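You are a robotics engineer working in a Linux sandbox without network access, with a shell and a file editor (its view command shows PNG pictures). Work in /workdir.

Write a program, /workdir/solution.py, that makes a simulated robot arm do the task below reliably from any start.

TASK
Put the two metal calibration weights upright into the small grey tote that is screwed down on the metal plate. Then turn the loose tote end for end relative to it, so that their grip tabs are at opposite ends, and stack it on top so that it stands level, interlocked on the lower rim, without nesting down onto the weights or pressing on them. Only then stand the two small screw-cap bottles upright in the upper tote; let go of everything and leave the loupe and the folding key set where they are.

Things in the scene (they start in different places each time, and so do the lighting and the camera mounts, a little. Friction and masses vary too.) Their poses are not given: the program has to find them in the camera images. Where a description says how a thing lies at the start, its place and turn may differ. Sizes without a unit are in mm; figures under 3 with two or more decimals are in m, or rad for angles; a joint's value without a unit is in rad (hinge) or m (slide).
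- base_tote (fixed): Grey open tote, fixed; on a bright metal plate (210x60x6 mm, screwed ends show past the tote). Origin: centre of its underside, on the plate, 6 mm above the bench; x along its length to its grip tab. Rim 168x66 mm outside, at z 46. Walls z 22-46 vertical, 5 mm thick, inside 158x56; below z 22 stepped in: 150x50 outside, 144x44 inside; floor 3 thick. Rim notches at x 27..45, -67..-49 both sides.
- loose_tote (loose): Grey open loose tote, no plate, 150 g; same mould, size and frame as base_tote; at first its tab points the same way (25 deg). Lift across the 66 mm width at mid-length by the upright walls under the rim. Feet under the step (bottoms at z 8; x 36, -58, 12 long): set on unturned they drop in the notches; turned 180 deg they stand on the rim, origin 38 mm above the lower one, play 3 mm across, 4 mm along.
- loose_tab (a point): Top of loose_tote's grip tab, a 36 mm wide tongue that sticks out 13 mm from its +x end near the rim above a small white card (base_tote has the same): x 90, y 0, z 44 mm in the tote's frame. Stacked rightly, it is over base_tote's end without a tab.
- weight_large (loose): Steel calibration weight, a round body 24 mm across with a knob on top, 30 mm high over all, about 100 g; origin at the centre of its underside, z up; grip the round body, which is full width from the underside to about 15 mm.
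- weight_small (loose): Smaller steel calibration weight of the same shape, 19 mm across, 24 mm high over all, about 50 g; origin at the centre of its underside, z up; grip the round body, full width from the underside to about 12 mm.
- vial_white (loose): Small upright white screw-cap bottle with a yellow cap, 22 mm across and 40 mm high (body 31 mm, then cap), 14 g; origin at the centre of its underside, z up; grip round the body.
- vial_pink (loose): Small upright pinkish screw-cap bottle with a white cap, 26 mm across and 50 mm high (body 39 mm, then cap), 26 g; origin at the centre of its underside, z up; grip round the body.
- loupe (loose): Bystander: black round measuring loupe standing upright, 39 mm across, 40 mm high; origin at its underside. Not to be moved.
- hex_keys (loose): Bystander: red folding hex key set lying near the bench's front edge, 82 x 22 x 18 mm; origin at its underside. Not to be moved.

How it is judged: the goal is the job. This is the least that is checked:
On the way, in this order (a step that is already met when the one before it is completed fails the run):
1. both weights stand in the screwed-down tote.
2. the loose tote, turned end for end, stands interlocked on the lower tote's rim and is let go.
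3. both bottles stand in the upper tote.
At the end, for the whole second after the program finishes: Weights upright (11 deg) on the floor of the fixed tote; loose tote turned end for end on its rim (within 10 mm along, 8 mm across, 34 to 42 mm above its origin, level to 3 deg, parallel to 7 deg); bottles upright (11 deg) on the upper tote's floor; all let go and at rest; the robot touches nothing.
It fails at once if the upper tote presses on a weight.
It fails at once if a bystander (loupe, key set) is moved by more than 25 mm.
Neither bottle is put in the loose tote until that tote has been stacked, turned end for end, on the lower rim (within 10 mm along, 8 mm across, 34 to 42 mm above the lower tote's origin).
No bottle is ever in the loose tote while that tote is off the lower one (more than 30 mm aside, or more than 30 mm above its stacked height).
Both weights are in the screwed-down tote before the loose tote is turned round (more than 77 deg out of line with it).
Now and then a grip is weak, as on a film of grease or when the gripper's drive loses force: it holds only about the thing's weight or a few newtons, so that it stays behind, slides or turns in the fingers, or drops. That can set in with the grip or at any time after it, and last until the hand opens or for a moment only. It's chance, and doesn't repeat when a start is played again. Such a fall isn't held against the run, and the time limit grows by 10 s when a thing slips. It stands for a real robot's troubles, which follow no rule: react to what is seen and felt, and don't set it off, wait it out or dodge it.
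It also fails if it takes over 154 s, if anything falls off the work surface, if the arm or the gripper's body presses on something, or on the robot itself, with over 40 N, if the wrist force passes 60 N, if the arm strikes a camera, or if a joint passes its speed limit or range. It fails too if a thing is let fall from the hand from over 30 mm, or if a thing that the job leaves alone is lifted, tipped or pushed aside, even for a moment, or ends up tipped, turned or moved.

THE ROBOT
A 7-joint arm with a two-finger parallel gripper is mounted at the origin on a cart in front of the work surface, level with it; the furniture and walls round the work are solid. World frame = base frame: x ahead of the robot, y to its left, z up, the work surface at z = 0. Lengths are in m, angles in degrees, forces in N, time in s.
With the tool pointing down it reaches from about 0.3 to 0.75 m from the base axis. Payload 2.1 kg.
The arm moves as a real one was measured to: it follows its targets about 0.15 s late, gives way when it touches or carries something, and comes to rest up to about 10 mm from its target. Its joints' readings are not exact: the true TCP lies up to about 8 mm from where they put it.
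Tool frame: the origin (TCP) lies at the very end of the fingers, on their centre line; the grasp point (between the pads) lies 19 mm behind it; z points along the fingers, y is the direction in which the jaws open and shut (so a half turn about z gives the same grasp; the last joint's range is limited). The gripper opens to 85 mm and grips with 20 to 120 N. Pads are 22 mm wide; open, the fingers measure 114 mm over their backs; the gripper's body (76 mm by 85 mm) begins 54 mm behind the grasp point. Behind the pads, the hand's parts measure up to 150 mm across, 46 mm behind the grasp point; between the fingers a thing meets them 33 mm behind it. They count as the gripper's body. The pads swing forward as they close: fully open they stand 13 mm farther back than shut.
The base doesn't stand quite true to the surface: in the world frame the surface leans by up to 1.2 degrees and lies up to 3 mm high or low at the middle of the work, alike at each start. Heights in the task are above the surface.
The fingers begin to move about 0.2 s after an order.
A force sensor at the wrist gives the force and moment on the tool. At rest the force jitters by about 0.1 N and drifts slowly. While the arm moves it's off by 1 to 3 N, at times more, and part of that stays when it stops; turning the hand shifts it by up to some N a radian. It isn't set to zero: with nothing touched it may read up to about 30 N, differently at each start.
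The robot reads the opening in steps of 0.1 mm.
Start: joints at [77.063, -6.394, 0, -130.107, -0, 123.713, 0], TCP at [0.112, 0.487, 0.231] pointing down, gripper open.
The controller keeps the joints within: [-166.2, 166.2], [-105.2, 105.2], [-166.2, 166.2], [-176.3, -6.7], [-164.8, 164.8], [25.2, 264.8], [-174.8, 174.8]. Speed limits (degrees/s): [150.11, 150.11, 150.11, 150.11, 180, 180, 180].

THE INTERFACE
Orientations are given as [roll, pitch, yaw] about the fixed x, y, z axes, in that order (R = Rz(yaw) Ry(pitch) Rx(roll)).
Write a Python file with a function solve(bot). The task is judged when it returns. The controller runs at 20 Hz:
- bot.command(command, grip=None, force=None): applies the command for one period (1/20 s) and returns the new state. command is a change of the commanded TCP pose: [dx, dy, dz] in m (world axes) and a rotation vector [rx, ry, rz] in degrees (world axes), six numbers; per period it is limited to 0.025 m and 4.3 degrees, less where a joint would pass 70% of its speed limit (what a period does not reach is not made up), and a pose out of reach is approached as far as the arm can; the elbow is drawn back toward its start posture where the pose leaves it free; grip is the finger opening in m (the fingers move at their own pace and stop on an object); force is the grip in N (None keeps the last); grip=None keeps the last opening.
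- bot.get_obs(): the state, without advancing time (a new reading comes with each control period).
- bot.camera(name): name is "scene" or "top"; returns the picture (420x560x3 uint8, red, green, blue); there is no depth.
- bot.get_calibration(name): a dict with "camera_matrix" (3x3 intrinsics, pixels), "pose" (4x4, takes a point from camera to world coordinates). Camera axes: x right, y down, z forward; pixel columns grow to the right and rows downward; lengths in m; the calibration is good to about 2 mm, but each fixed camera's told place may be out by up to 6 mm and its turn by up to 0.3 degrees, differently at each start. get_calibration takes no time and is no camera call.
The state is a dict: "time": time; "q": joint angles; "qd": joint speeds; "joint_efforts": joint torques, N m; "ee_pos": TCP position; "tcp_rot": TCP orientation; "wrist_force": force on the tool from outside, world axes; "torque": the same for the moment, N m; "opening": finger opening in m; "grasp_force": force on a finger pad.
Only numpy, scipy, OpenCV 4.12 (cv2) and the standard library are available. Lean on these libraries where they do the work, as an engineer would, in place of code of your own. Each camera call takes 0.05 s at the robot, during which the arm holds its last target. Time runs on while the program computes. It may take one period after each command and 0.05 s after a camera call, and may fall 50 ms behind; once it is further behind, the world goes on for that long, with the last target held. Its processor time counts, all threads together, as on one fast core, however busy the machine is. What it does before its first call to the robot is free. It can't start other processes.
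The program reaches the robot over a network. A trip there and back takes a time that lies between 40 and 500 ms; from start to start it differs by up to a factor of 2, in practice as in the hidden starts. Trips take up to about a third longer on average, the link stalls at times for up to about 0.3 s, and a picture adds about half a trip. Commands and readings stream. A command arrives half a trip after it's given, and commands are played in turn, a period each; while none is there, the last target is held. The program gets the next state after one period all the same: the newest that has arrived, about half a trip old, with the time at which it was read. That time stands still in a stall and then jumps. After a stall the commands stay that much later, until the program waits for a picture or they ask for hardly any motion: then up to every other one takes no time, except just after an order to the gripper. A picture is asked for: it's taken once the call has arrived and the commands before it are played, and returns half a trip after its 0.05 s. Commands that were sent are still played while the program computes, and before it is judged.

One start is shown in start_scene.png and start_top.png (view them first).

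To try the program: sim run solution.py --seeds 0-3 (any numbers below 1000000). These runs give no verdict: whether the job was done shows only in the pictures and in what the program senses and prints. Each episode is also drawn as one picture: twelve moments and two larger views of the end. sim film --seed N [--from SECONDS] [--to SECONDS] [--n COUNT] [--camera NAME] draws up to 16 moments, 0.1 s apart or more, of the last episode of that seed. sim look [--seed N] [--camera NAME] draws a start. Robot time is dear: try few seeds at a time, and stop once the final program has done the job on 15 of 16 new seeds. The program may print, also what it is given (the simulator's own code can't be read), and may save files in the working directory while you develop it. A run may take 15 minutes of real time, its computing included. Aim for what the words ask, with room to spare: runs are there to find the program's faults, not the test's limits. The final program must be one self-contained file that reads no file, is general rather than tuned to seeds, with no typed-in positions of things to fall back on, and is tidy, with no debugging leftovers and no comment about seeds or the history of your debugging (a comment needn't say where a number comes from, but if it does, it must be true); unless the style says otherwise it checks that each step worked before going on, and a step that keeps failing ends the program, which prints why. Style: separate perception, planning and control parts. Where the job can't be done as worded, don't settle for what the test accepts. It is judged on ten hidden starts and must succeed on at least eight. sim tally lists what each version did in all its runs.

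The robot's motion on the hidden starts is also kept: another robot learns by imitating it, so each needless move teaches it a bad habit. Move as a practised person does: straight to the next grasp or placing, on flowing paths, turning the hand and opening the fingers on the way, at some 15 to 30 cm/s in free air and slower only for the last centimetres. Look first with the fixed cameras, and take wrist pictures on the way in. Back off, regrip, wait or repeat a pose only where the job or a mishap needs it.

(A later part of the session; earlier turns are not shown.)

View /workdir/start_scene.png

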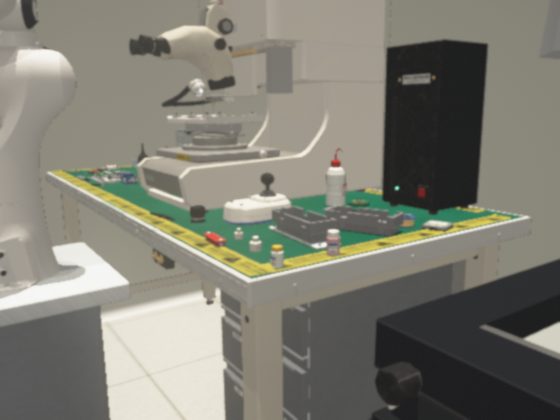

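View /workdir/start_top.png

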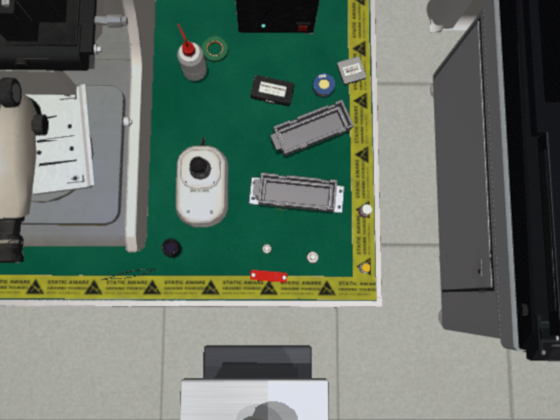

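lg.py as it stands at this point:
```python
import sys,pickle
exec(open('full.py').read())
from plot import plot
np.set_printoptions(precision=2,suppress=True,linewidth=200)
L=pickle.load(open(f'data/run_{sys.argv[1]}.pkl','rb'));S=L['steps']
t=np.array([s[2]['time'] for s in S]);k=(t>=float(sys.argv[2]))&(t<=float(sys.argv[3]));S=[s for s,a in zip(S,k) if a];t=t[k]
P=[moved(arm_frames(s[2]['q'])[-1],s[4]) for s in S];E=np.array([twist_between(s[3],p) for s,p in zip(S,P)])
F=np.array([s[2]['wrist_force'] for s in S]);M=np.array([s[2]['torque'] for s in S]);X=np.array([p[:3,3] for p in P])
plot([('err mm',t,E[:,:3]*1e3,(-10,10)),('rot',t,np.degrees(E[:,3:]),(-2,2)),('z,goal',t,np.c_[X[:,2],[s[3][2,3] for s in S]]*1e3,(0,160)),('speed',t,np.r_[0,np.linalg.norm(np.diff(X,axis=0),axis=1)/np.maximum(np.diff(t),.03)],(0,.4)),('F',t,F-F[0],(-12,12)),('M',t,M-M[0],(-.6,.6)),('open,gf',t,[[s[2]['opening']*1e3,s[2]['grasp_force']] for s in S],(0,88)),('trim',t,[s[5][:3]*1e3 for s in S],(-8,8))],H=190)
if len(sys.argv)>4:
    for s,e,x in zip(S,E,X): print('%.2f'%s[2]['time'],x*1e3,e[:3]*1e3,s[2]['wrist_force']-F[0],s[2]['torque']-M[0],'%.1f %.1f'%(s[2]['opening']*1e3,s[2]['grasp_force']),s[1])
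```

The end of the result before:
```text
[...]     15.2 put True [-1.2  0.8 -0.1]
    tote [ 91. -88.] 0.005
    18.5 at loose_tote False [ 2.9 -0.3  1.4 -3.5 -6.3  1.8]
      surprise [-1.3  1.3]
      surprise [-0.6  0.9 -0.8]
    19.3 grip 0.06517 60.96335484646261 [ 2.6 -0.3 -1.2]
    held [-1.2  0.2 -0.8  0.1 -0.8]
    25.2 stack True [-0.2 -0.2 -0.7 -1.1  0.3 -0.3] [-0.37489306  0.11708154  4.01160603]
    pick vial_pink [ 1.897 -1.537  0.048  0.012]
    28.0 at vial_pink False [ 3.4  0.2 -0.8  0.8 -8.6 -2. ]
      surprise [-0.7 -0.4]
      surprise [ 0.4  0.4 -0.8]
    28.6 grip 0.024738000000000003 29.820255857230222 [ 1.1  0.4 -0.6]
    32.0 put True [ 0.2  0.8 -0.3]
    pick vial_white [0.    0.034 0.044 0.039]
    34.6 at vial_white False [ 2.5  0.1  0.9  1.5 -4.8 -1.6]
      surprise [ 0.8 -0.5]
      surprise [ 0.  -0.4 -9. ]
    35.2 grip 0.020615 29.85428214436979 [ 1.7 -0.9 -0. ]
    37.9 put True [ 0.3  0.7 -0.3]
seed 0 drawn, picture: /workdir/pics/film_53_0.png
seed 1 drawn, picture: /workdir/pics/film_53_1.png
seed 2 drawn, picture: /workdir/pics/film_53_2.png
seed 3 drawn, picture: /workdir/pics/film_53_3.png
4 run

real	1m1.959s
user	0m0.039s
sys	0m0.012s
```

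```bash
cd /workdir; export OPENBLAS_NUM_THREADS=1; python3 lg.py 1 0 99; cat > fin.py <<'E'
import sys,pickle,cv2,numpy as np
T=[]
for s in sys.argv[1:]:
    L=pickle.load(open(f'data/run_{s}.pkl','rb'));im=[p for p in L['pics'] if p[0]=='top'][-1][1];sc=[p for p in L['pics'] if p[0]=='scene'][-1][1]
    T.append(np.vstack([cv2.resize(im[80:310,190:390,::-1],None,fx=2.5,fy=2.5,interpolation=cv2.INTER_CUBIC),cv2.resize(sc[180:290,195:395,::-1],None,fx=2.5,fy=2.5,interpolation=cv2.INTER_CUBIC)]));cv2.putText(T[-1],s,(5,20),0,.7,(0,0,255),2)
while len(T)%4: T.append(T[0]*0)
cv2.imwrite('u.png',np.vstack([np.hstack(T[i:i+4]) for i in range(0,len(T),4)]))
E
python3 fin.py 0 1 2 3
```

View /workdir/t.png

View /workdir/u.png

View /workdir/pics/film_53_1.png

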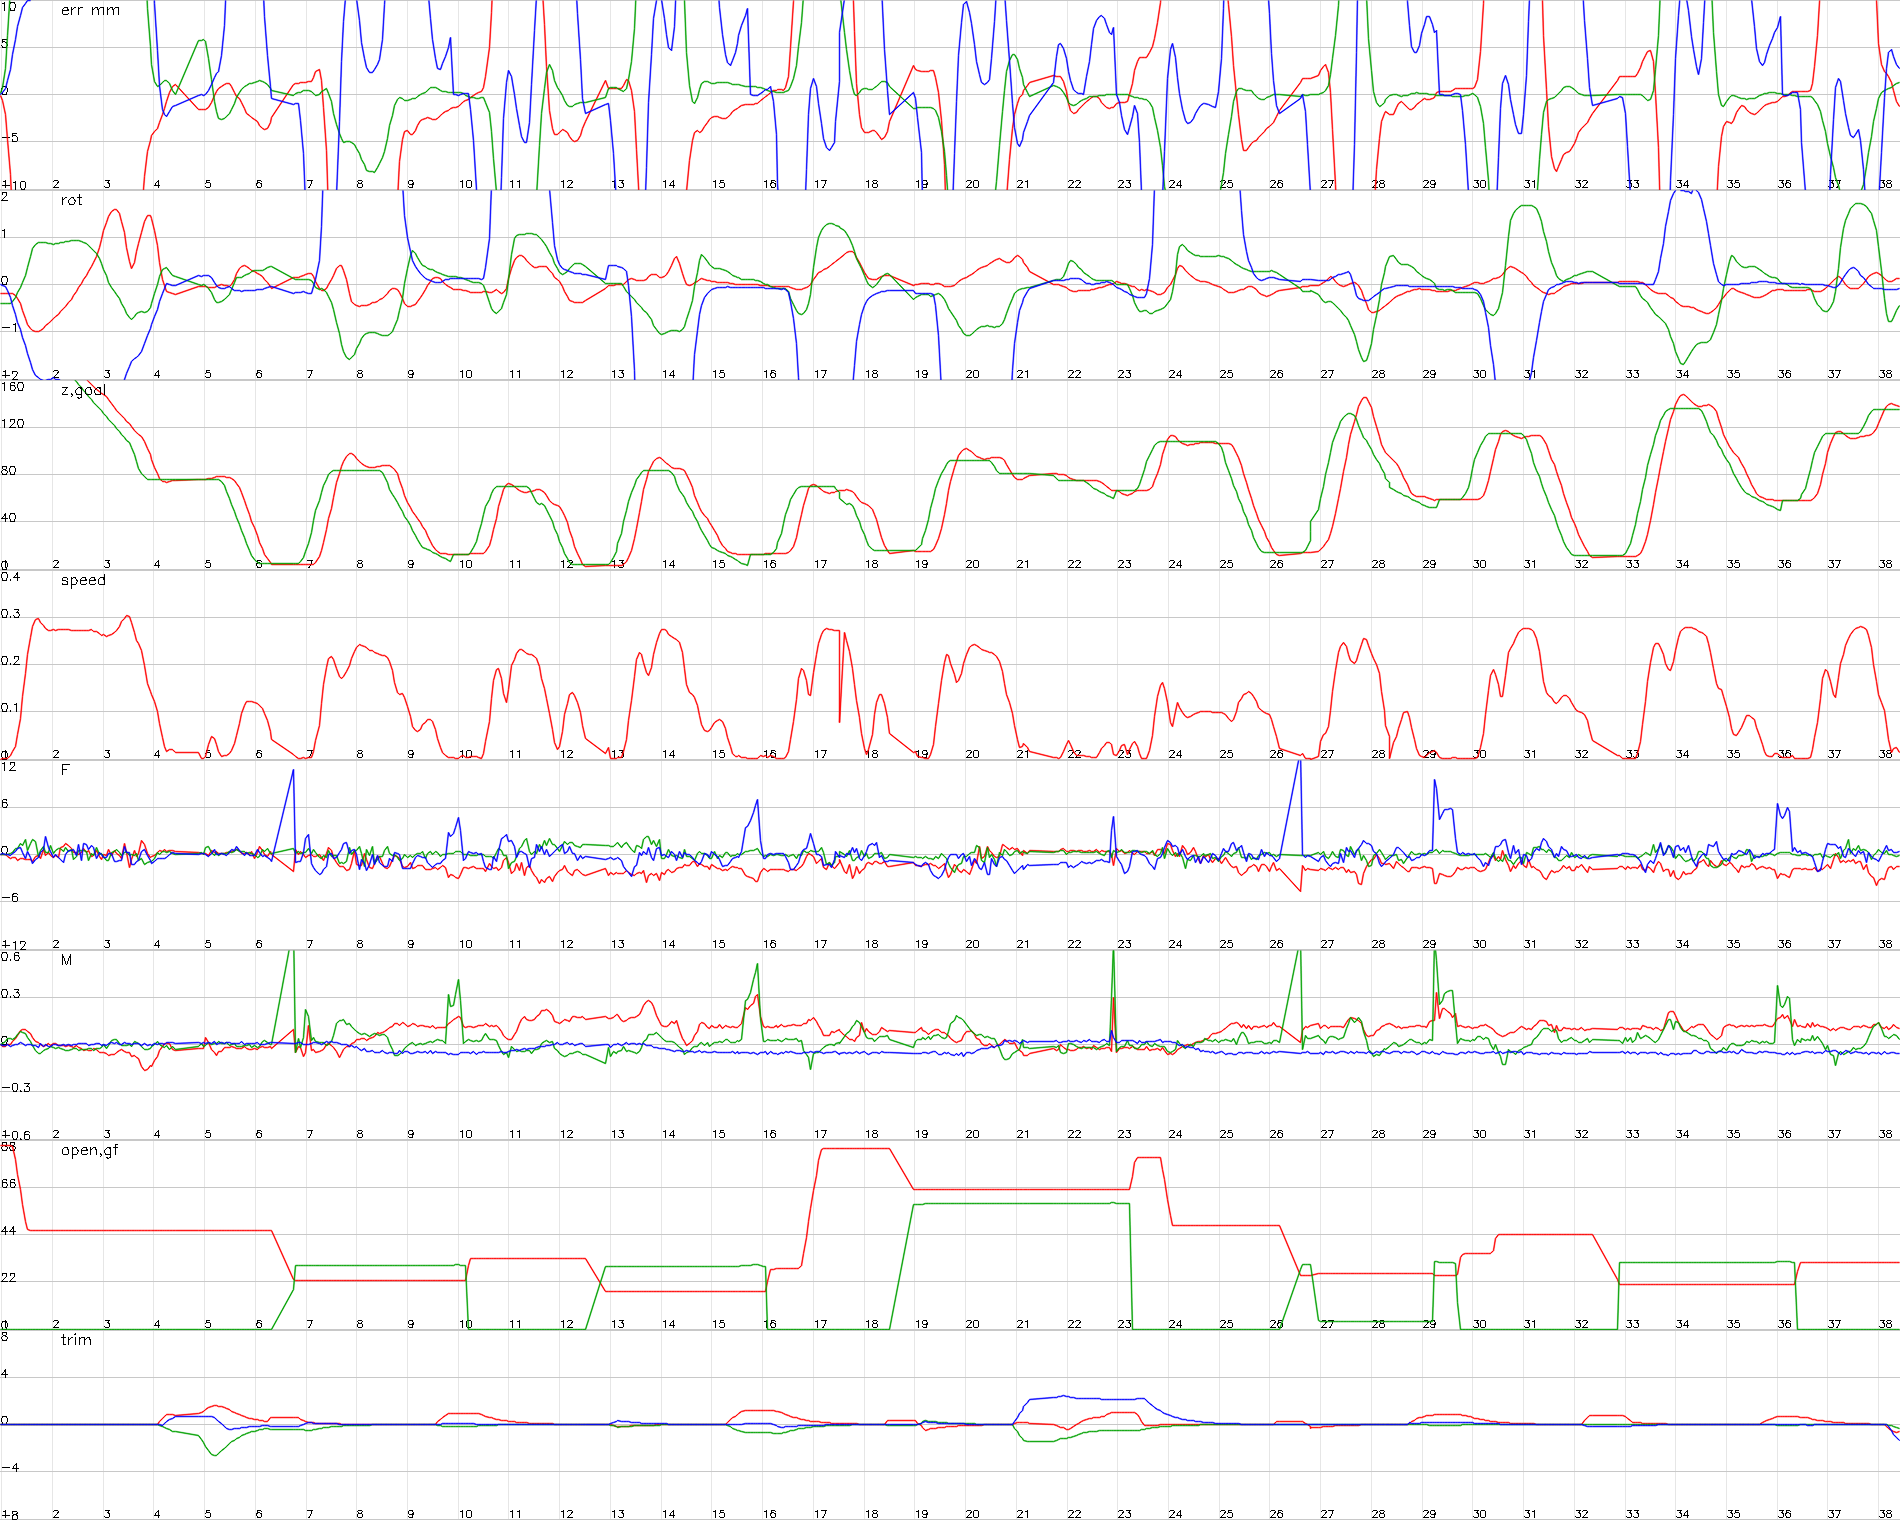

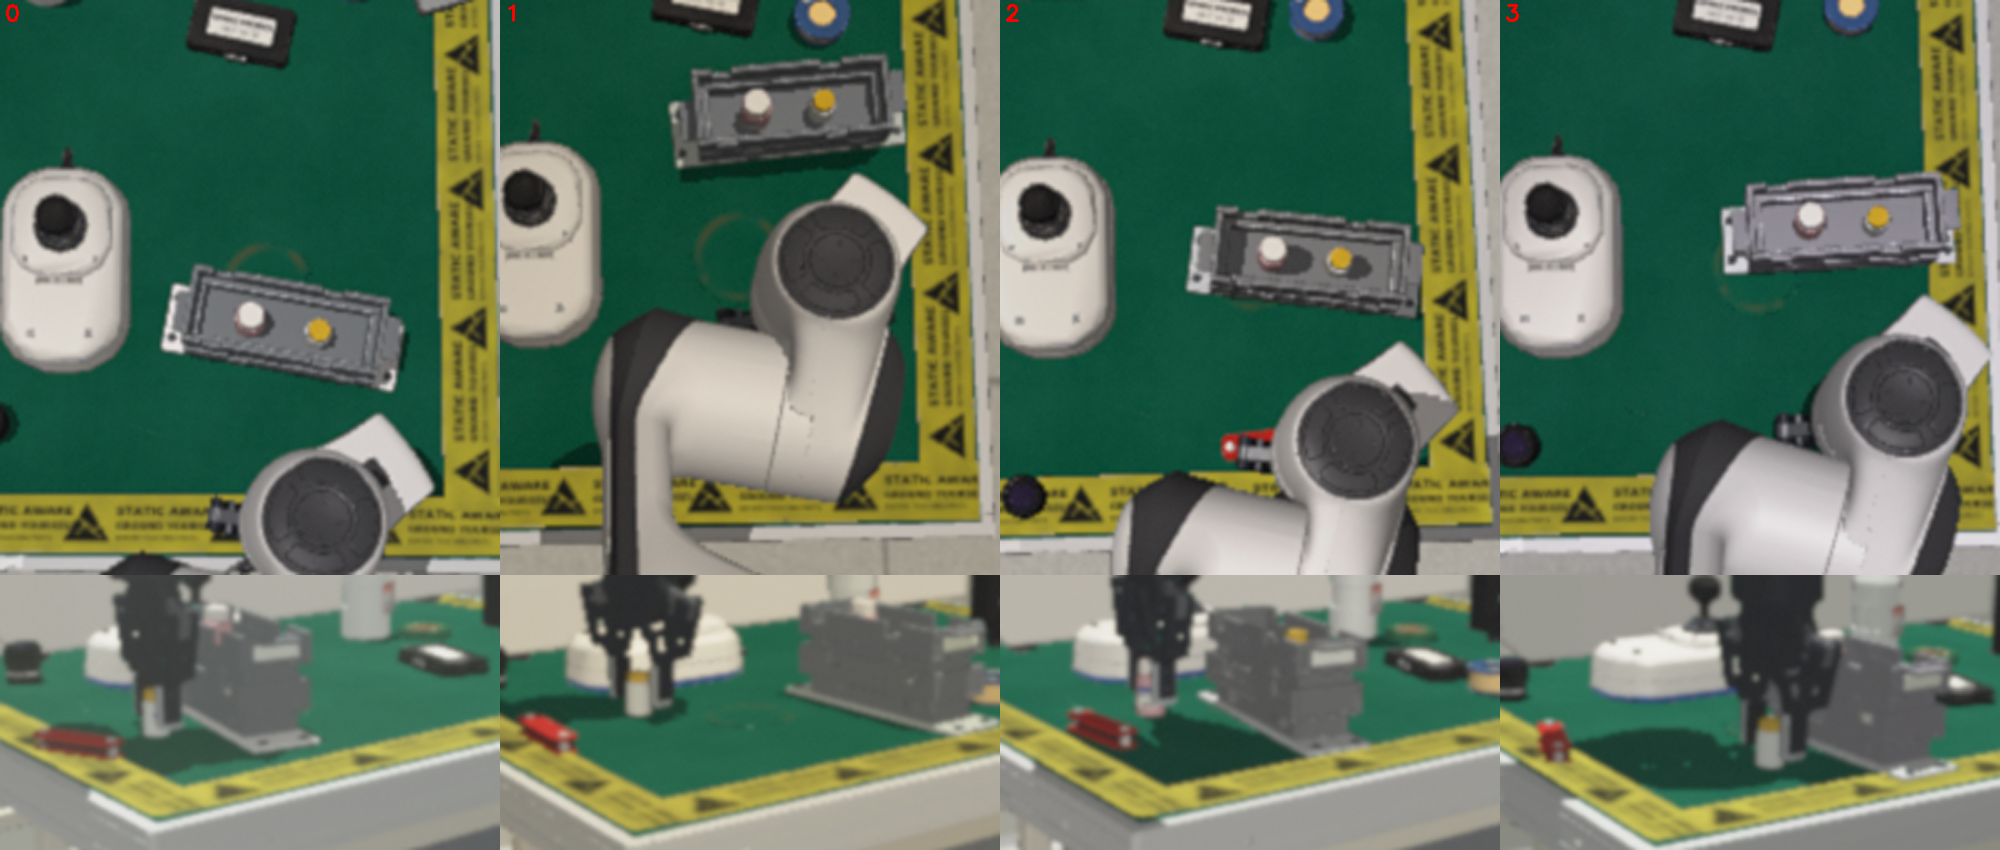

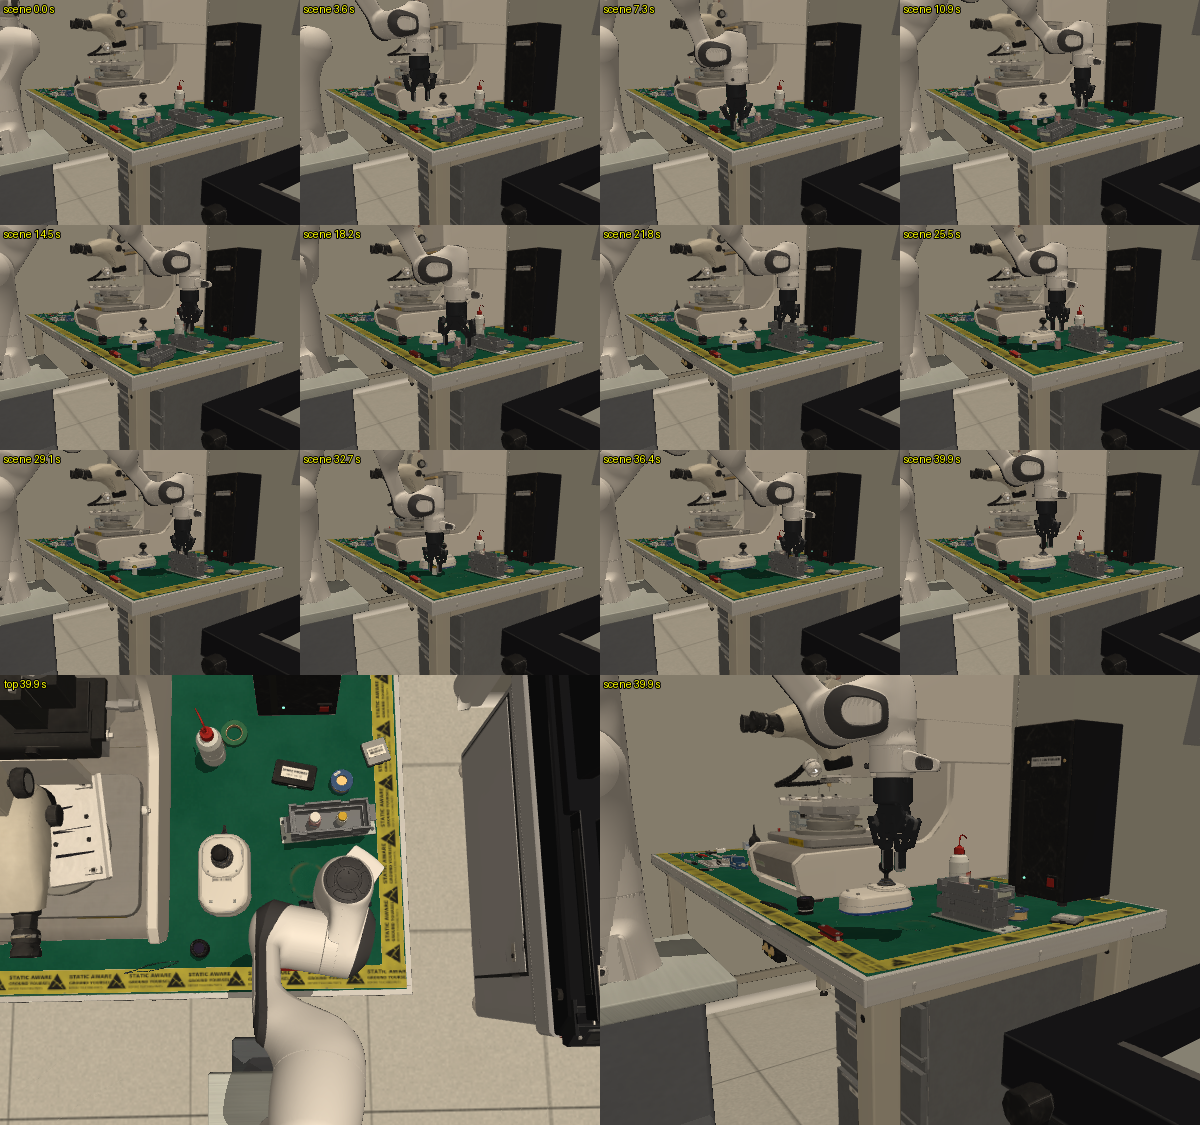

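```bash
cd /workdir; export OPENBLAS_NUM_THREADS=1; cat > t10.py <<'E'
import sys,pickle
exec(open('full.py').read())
np.set_printoptions(precision=1,suppress=True,linewidth=200)
X=[];Y=[];N=[]
for n,s in enumerate(sys.argv[1:]):
    L=pickle.load(open(f'data/run_{s}.pkl','rb'));S=L['steps']
    G=[x[3] for x in S];P=[moved(arm_frames(x[2]['q'])[-1],x[4]) for x in S];g=np.array([x[:3,3] for x in G]);t=np.array([x[2]['time'] for x in S])
    v=np.gradient(g,axis=0)*20;a=ndimage.gaussian_filter1d(np.gradient(v,axis=0)*20,1.5,axis=0);v=ndimage.gaussian_filter1d(v,1,axis=0)
    bad=np.zeros(len(S),bool)
    for p in L['pics']: bad[max(p[3]-1,0):p[3]+9]=1
    for i in np.flatnonzero(abs(np.diff(t)-.05)>.045): bad[i:i+15]=1
    for i in range(60,len(S)):
        if bad[i] or abs(S[i][2]['wrist_force'][2]-S[0][2]['wrist_force'][2])>3 and abs(v[i-6,2])<.04: continue
        R=turn('z',-np.arctan2(g[i,1],g[i,0]));e=twist_between(G[i-6],P[i]);vv=R@v[i-6];aa=R@a[i-6]
        X.append(np.r_[vv,aa,np.tanh(vv/.02)]);Y.append(np.r_[R@e[:3],R@e[3:]]);N.append(n)
X,Y,N=map(np.array,(X,Y,N))
for k in range(5):
    A=X if k>2 else np.c_[X,(np.eye(N.max()+1)[N]-1/(N.max()+1))*X[:,[k]]]
    r=least_squares(lambda p:A@p-Y[:,k],np.zeros(A.shape[1]),loss='soft_l1',f_scale=.001);print(k,r.x*1e3,np.median(abs(r.fun))*1e3,np.median(abs(Y[:,k]))*1e3)
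E
python3 t10.py 0 1 2 3
cat > t11.py <<'E'
import sys,pickle
exec(open('full.py').read())
np.set_printoptions(precision=1,suppress=True,linewidth=200)
T=[]
_fit=fit
def fit(patches,pose,*a,**k):
    r=_fit(patches,pose,*a,**k)
    if len(patches)==2:
        row=[]
        for p in patches:
            p.compare(r[0],12);dr=p.draw(r[0])
            row+=[cv2.resize(x,None,fx=5,fy=5,interpolation=cv2.INTER_CUBIC)[...,::-1]*1.3 for x in (p.picture,dr*(.5+.5*p.visible[...,None]))]
        T.append(np.hstack([np.pad(x,((0,400),(0,500),(0,0)))[:330,:480] for x in row]))
        for p in patches: print('   single',_fit([p],pose,*a,**k)[1])
    return r
for s in sys.argv[1:]:
    L=pickle.load(open(f'data/run_{s}.pkl','rb'));pics=L['pics']
    class B:
        i=0
        def get_calibration(s,n): return L['cal'][n]
        def camera(s,n): s.i+=1;assert pics[s.i-1][0]==n;return pics[s.i-1][1]
        def get_obs(s): return pics[s.i-1][2]
    print=lambda *a:None
    b=B();S=Sight(b)
    for k in range(4): S.watch_hand()
    del print
    st=L['steps'][pics[b.i-1][3]+1];fr=arm_frames(st[2]['q']);hand=moved(fr[-1],S.hand_eye.correction(fr))
    ih=make_pose(apply(np.linalg.inv(hand),S.loose[:3,3])*(1,0,1),st[3][:3,:3].T@S.loose[:3,:3]);print(s,ih[:3,3]*1e3)
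    S.held_tote(ih)
    im=[p for p in pics if p[0]=='top'][-1][1];P=stacked_pose(S.base);p=Patch(S.top,im,LOOSE_TOTE,P);print('  final',_fit([p],P,np.array([[*P[:3,0]*MM,0,0,0],[*P[:3,1]*MM,0,0,0],TURNS[2]]))[1])
cv2.imwrite('t.png',np.vstack(T))
E
python3 t11.py 0 1 2 3 2>&1 | grep -v WARN
```

View /workdir/t.png

```text
0 [ -26.    -9.1   26.2    0.1    0.6   -2.5    0.2    0.5    0.8 -365.1 -318.7 -397.3 -350.7] 1.0818051742607635 2.727965198214813
1 [   1.5    8.1    0.5    0.6   -3.6   -0.7   -0.7    0.3    0.1 -480.6 -433.1 -544.4 -470.7] 0.7220841088519305 0.9041797460014552
2 [   9.4    0.6  -29.7    3.5   -0.7   -3.8    2.    -0.2    1.9 -512.7 -444.8 -542.7 -476.9] 1.771996451890061 2.887878568782476
3 [-6.  12.5 -2.2  1.   0.4 -2.1  0.4  1.4  0.9] 1.9162150526006858 2.2274577527159485
4 [-90.7   3.  -31.6  10.1   1.3   3.4  -3.1  -0.4  -3.6] 2.4660046725274913 7.6983354544023355
0 [-2.7 -0.  15. ]
   single [ 0.7 -0.1  0.  -0.1 -0.5]
   single [-2.2 -1.7 -1.1  1.1 -0.4]
held [-0.4 -1.6 -1.   1.2 -0. ]
  final [-1.6  2.7 -0. ]
1 [-1.9 -0.  14.9]
   single [-2.   0.1 -0.2 -0.3  0.1]
   single [-0.4  0.3 -1.8  0.   0.2]
held [-1.5  1.3 -2.1  0.1  0. ]
  final [ 0.4 -1.4 -1.4]
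2 [ 1.   0.  14.8]
   single [-4.7  0.8  0.4 -1.5 -0.6]
   single [-3.8 -1.6 -0.7  1.  -1.4]
held [-6.8  0.1 -1.2  0.9 -1.3]
  final [1.1 1.5 1.2]
3 [ 0.4 -0.  14.2]
   single [-0. -0. -0. -0. -0.]
   single [-1.2  0.2 -0.8  0.1 -0.8]
held [-1.2  0.2 -0.8  0.1 -0.8]
  final [1.3 1.  1.3]
```

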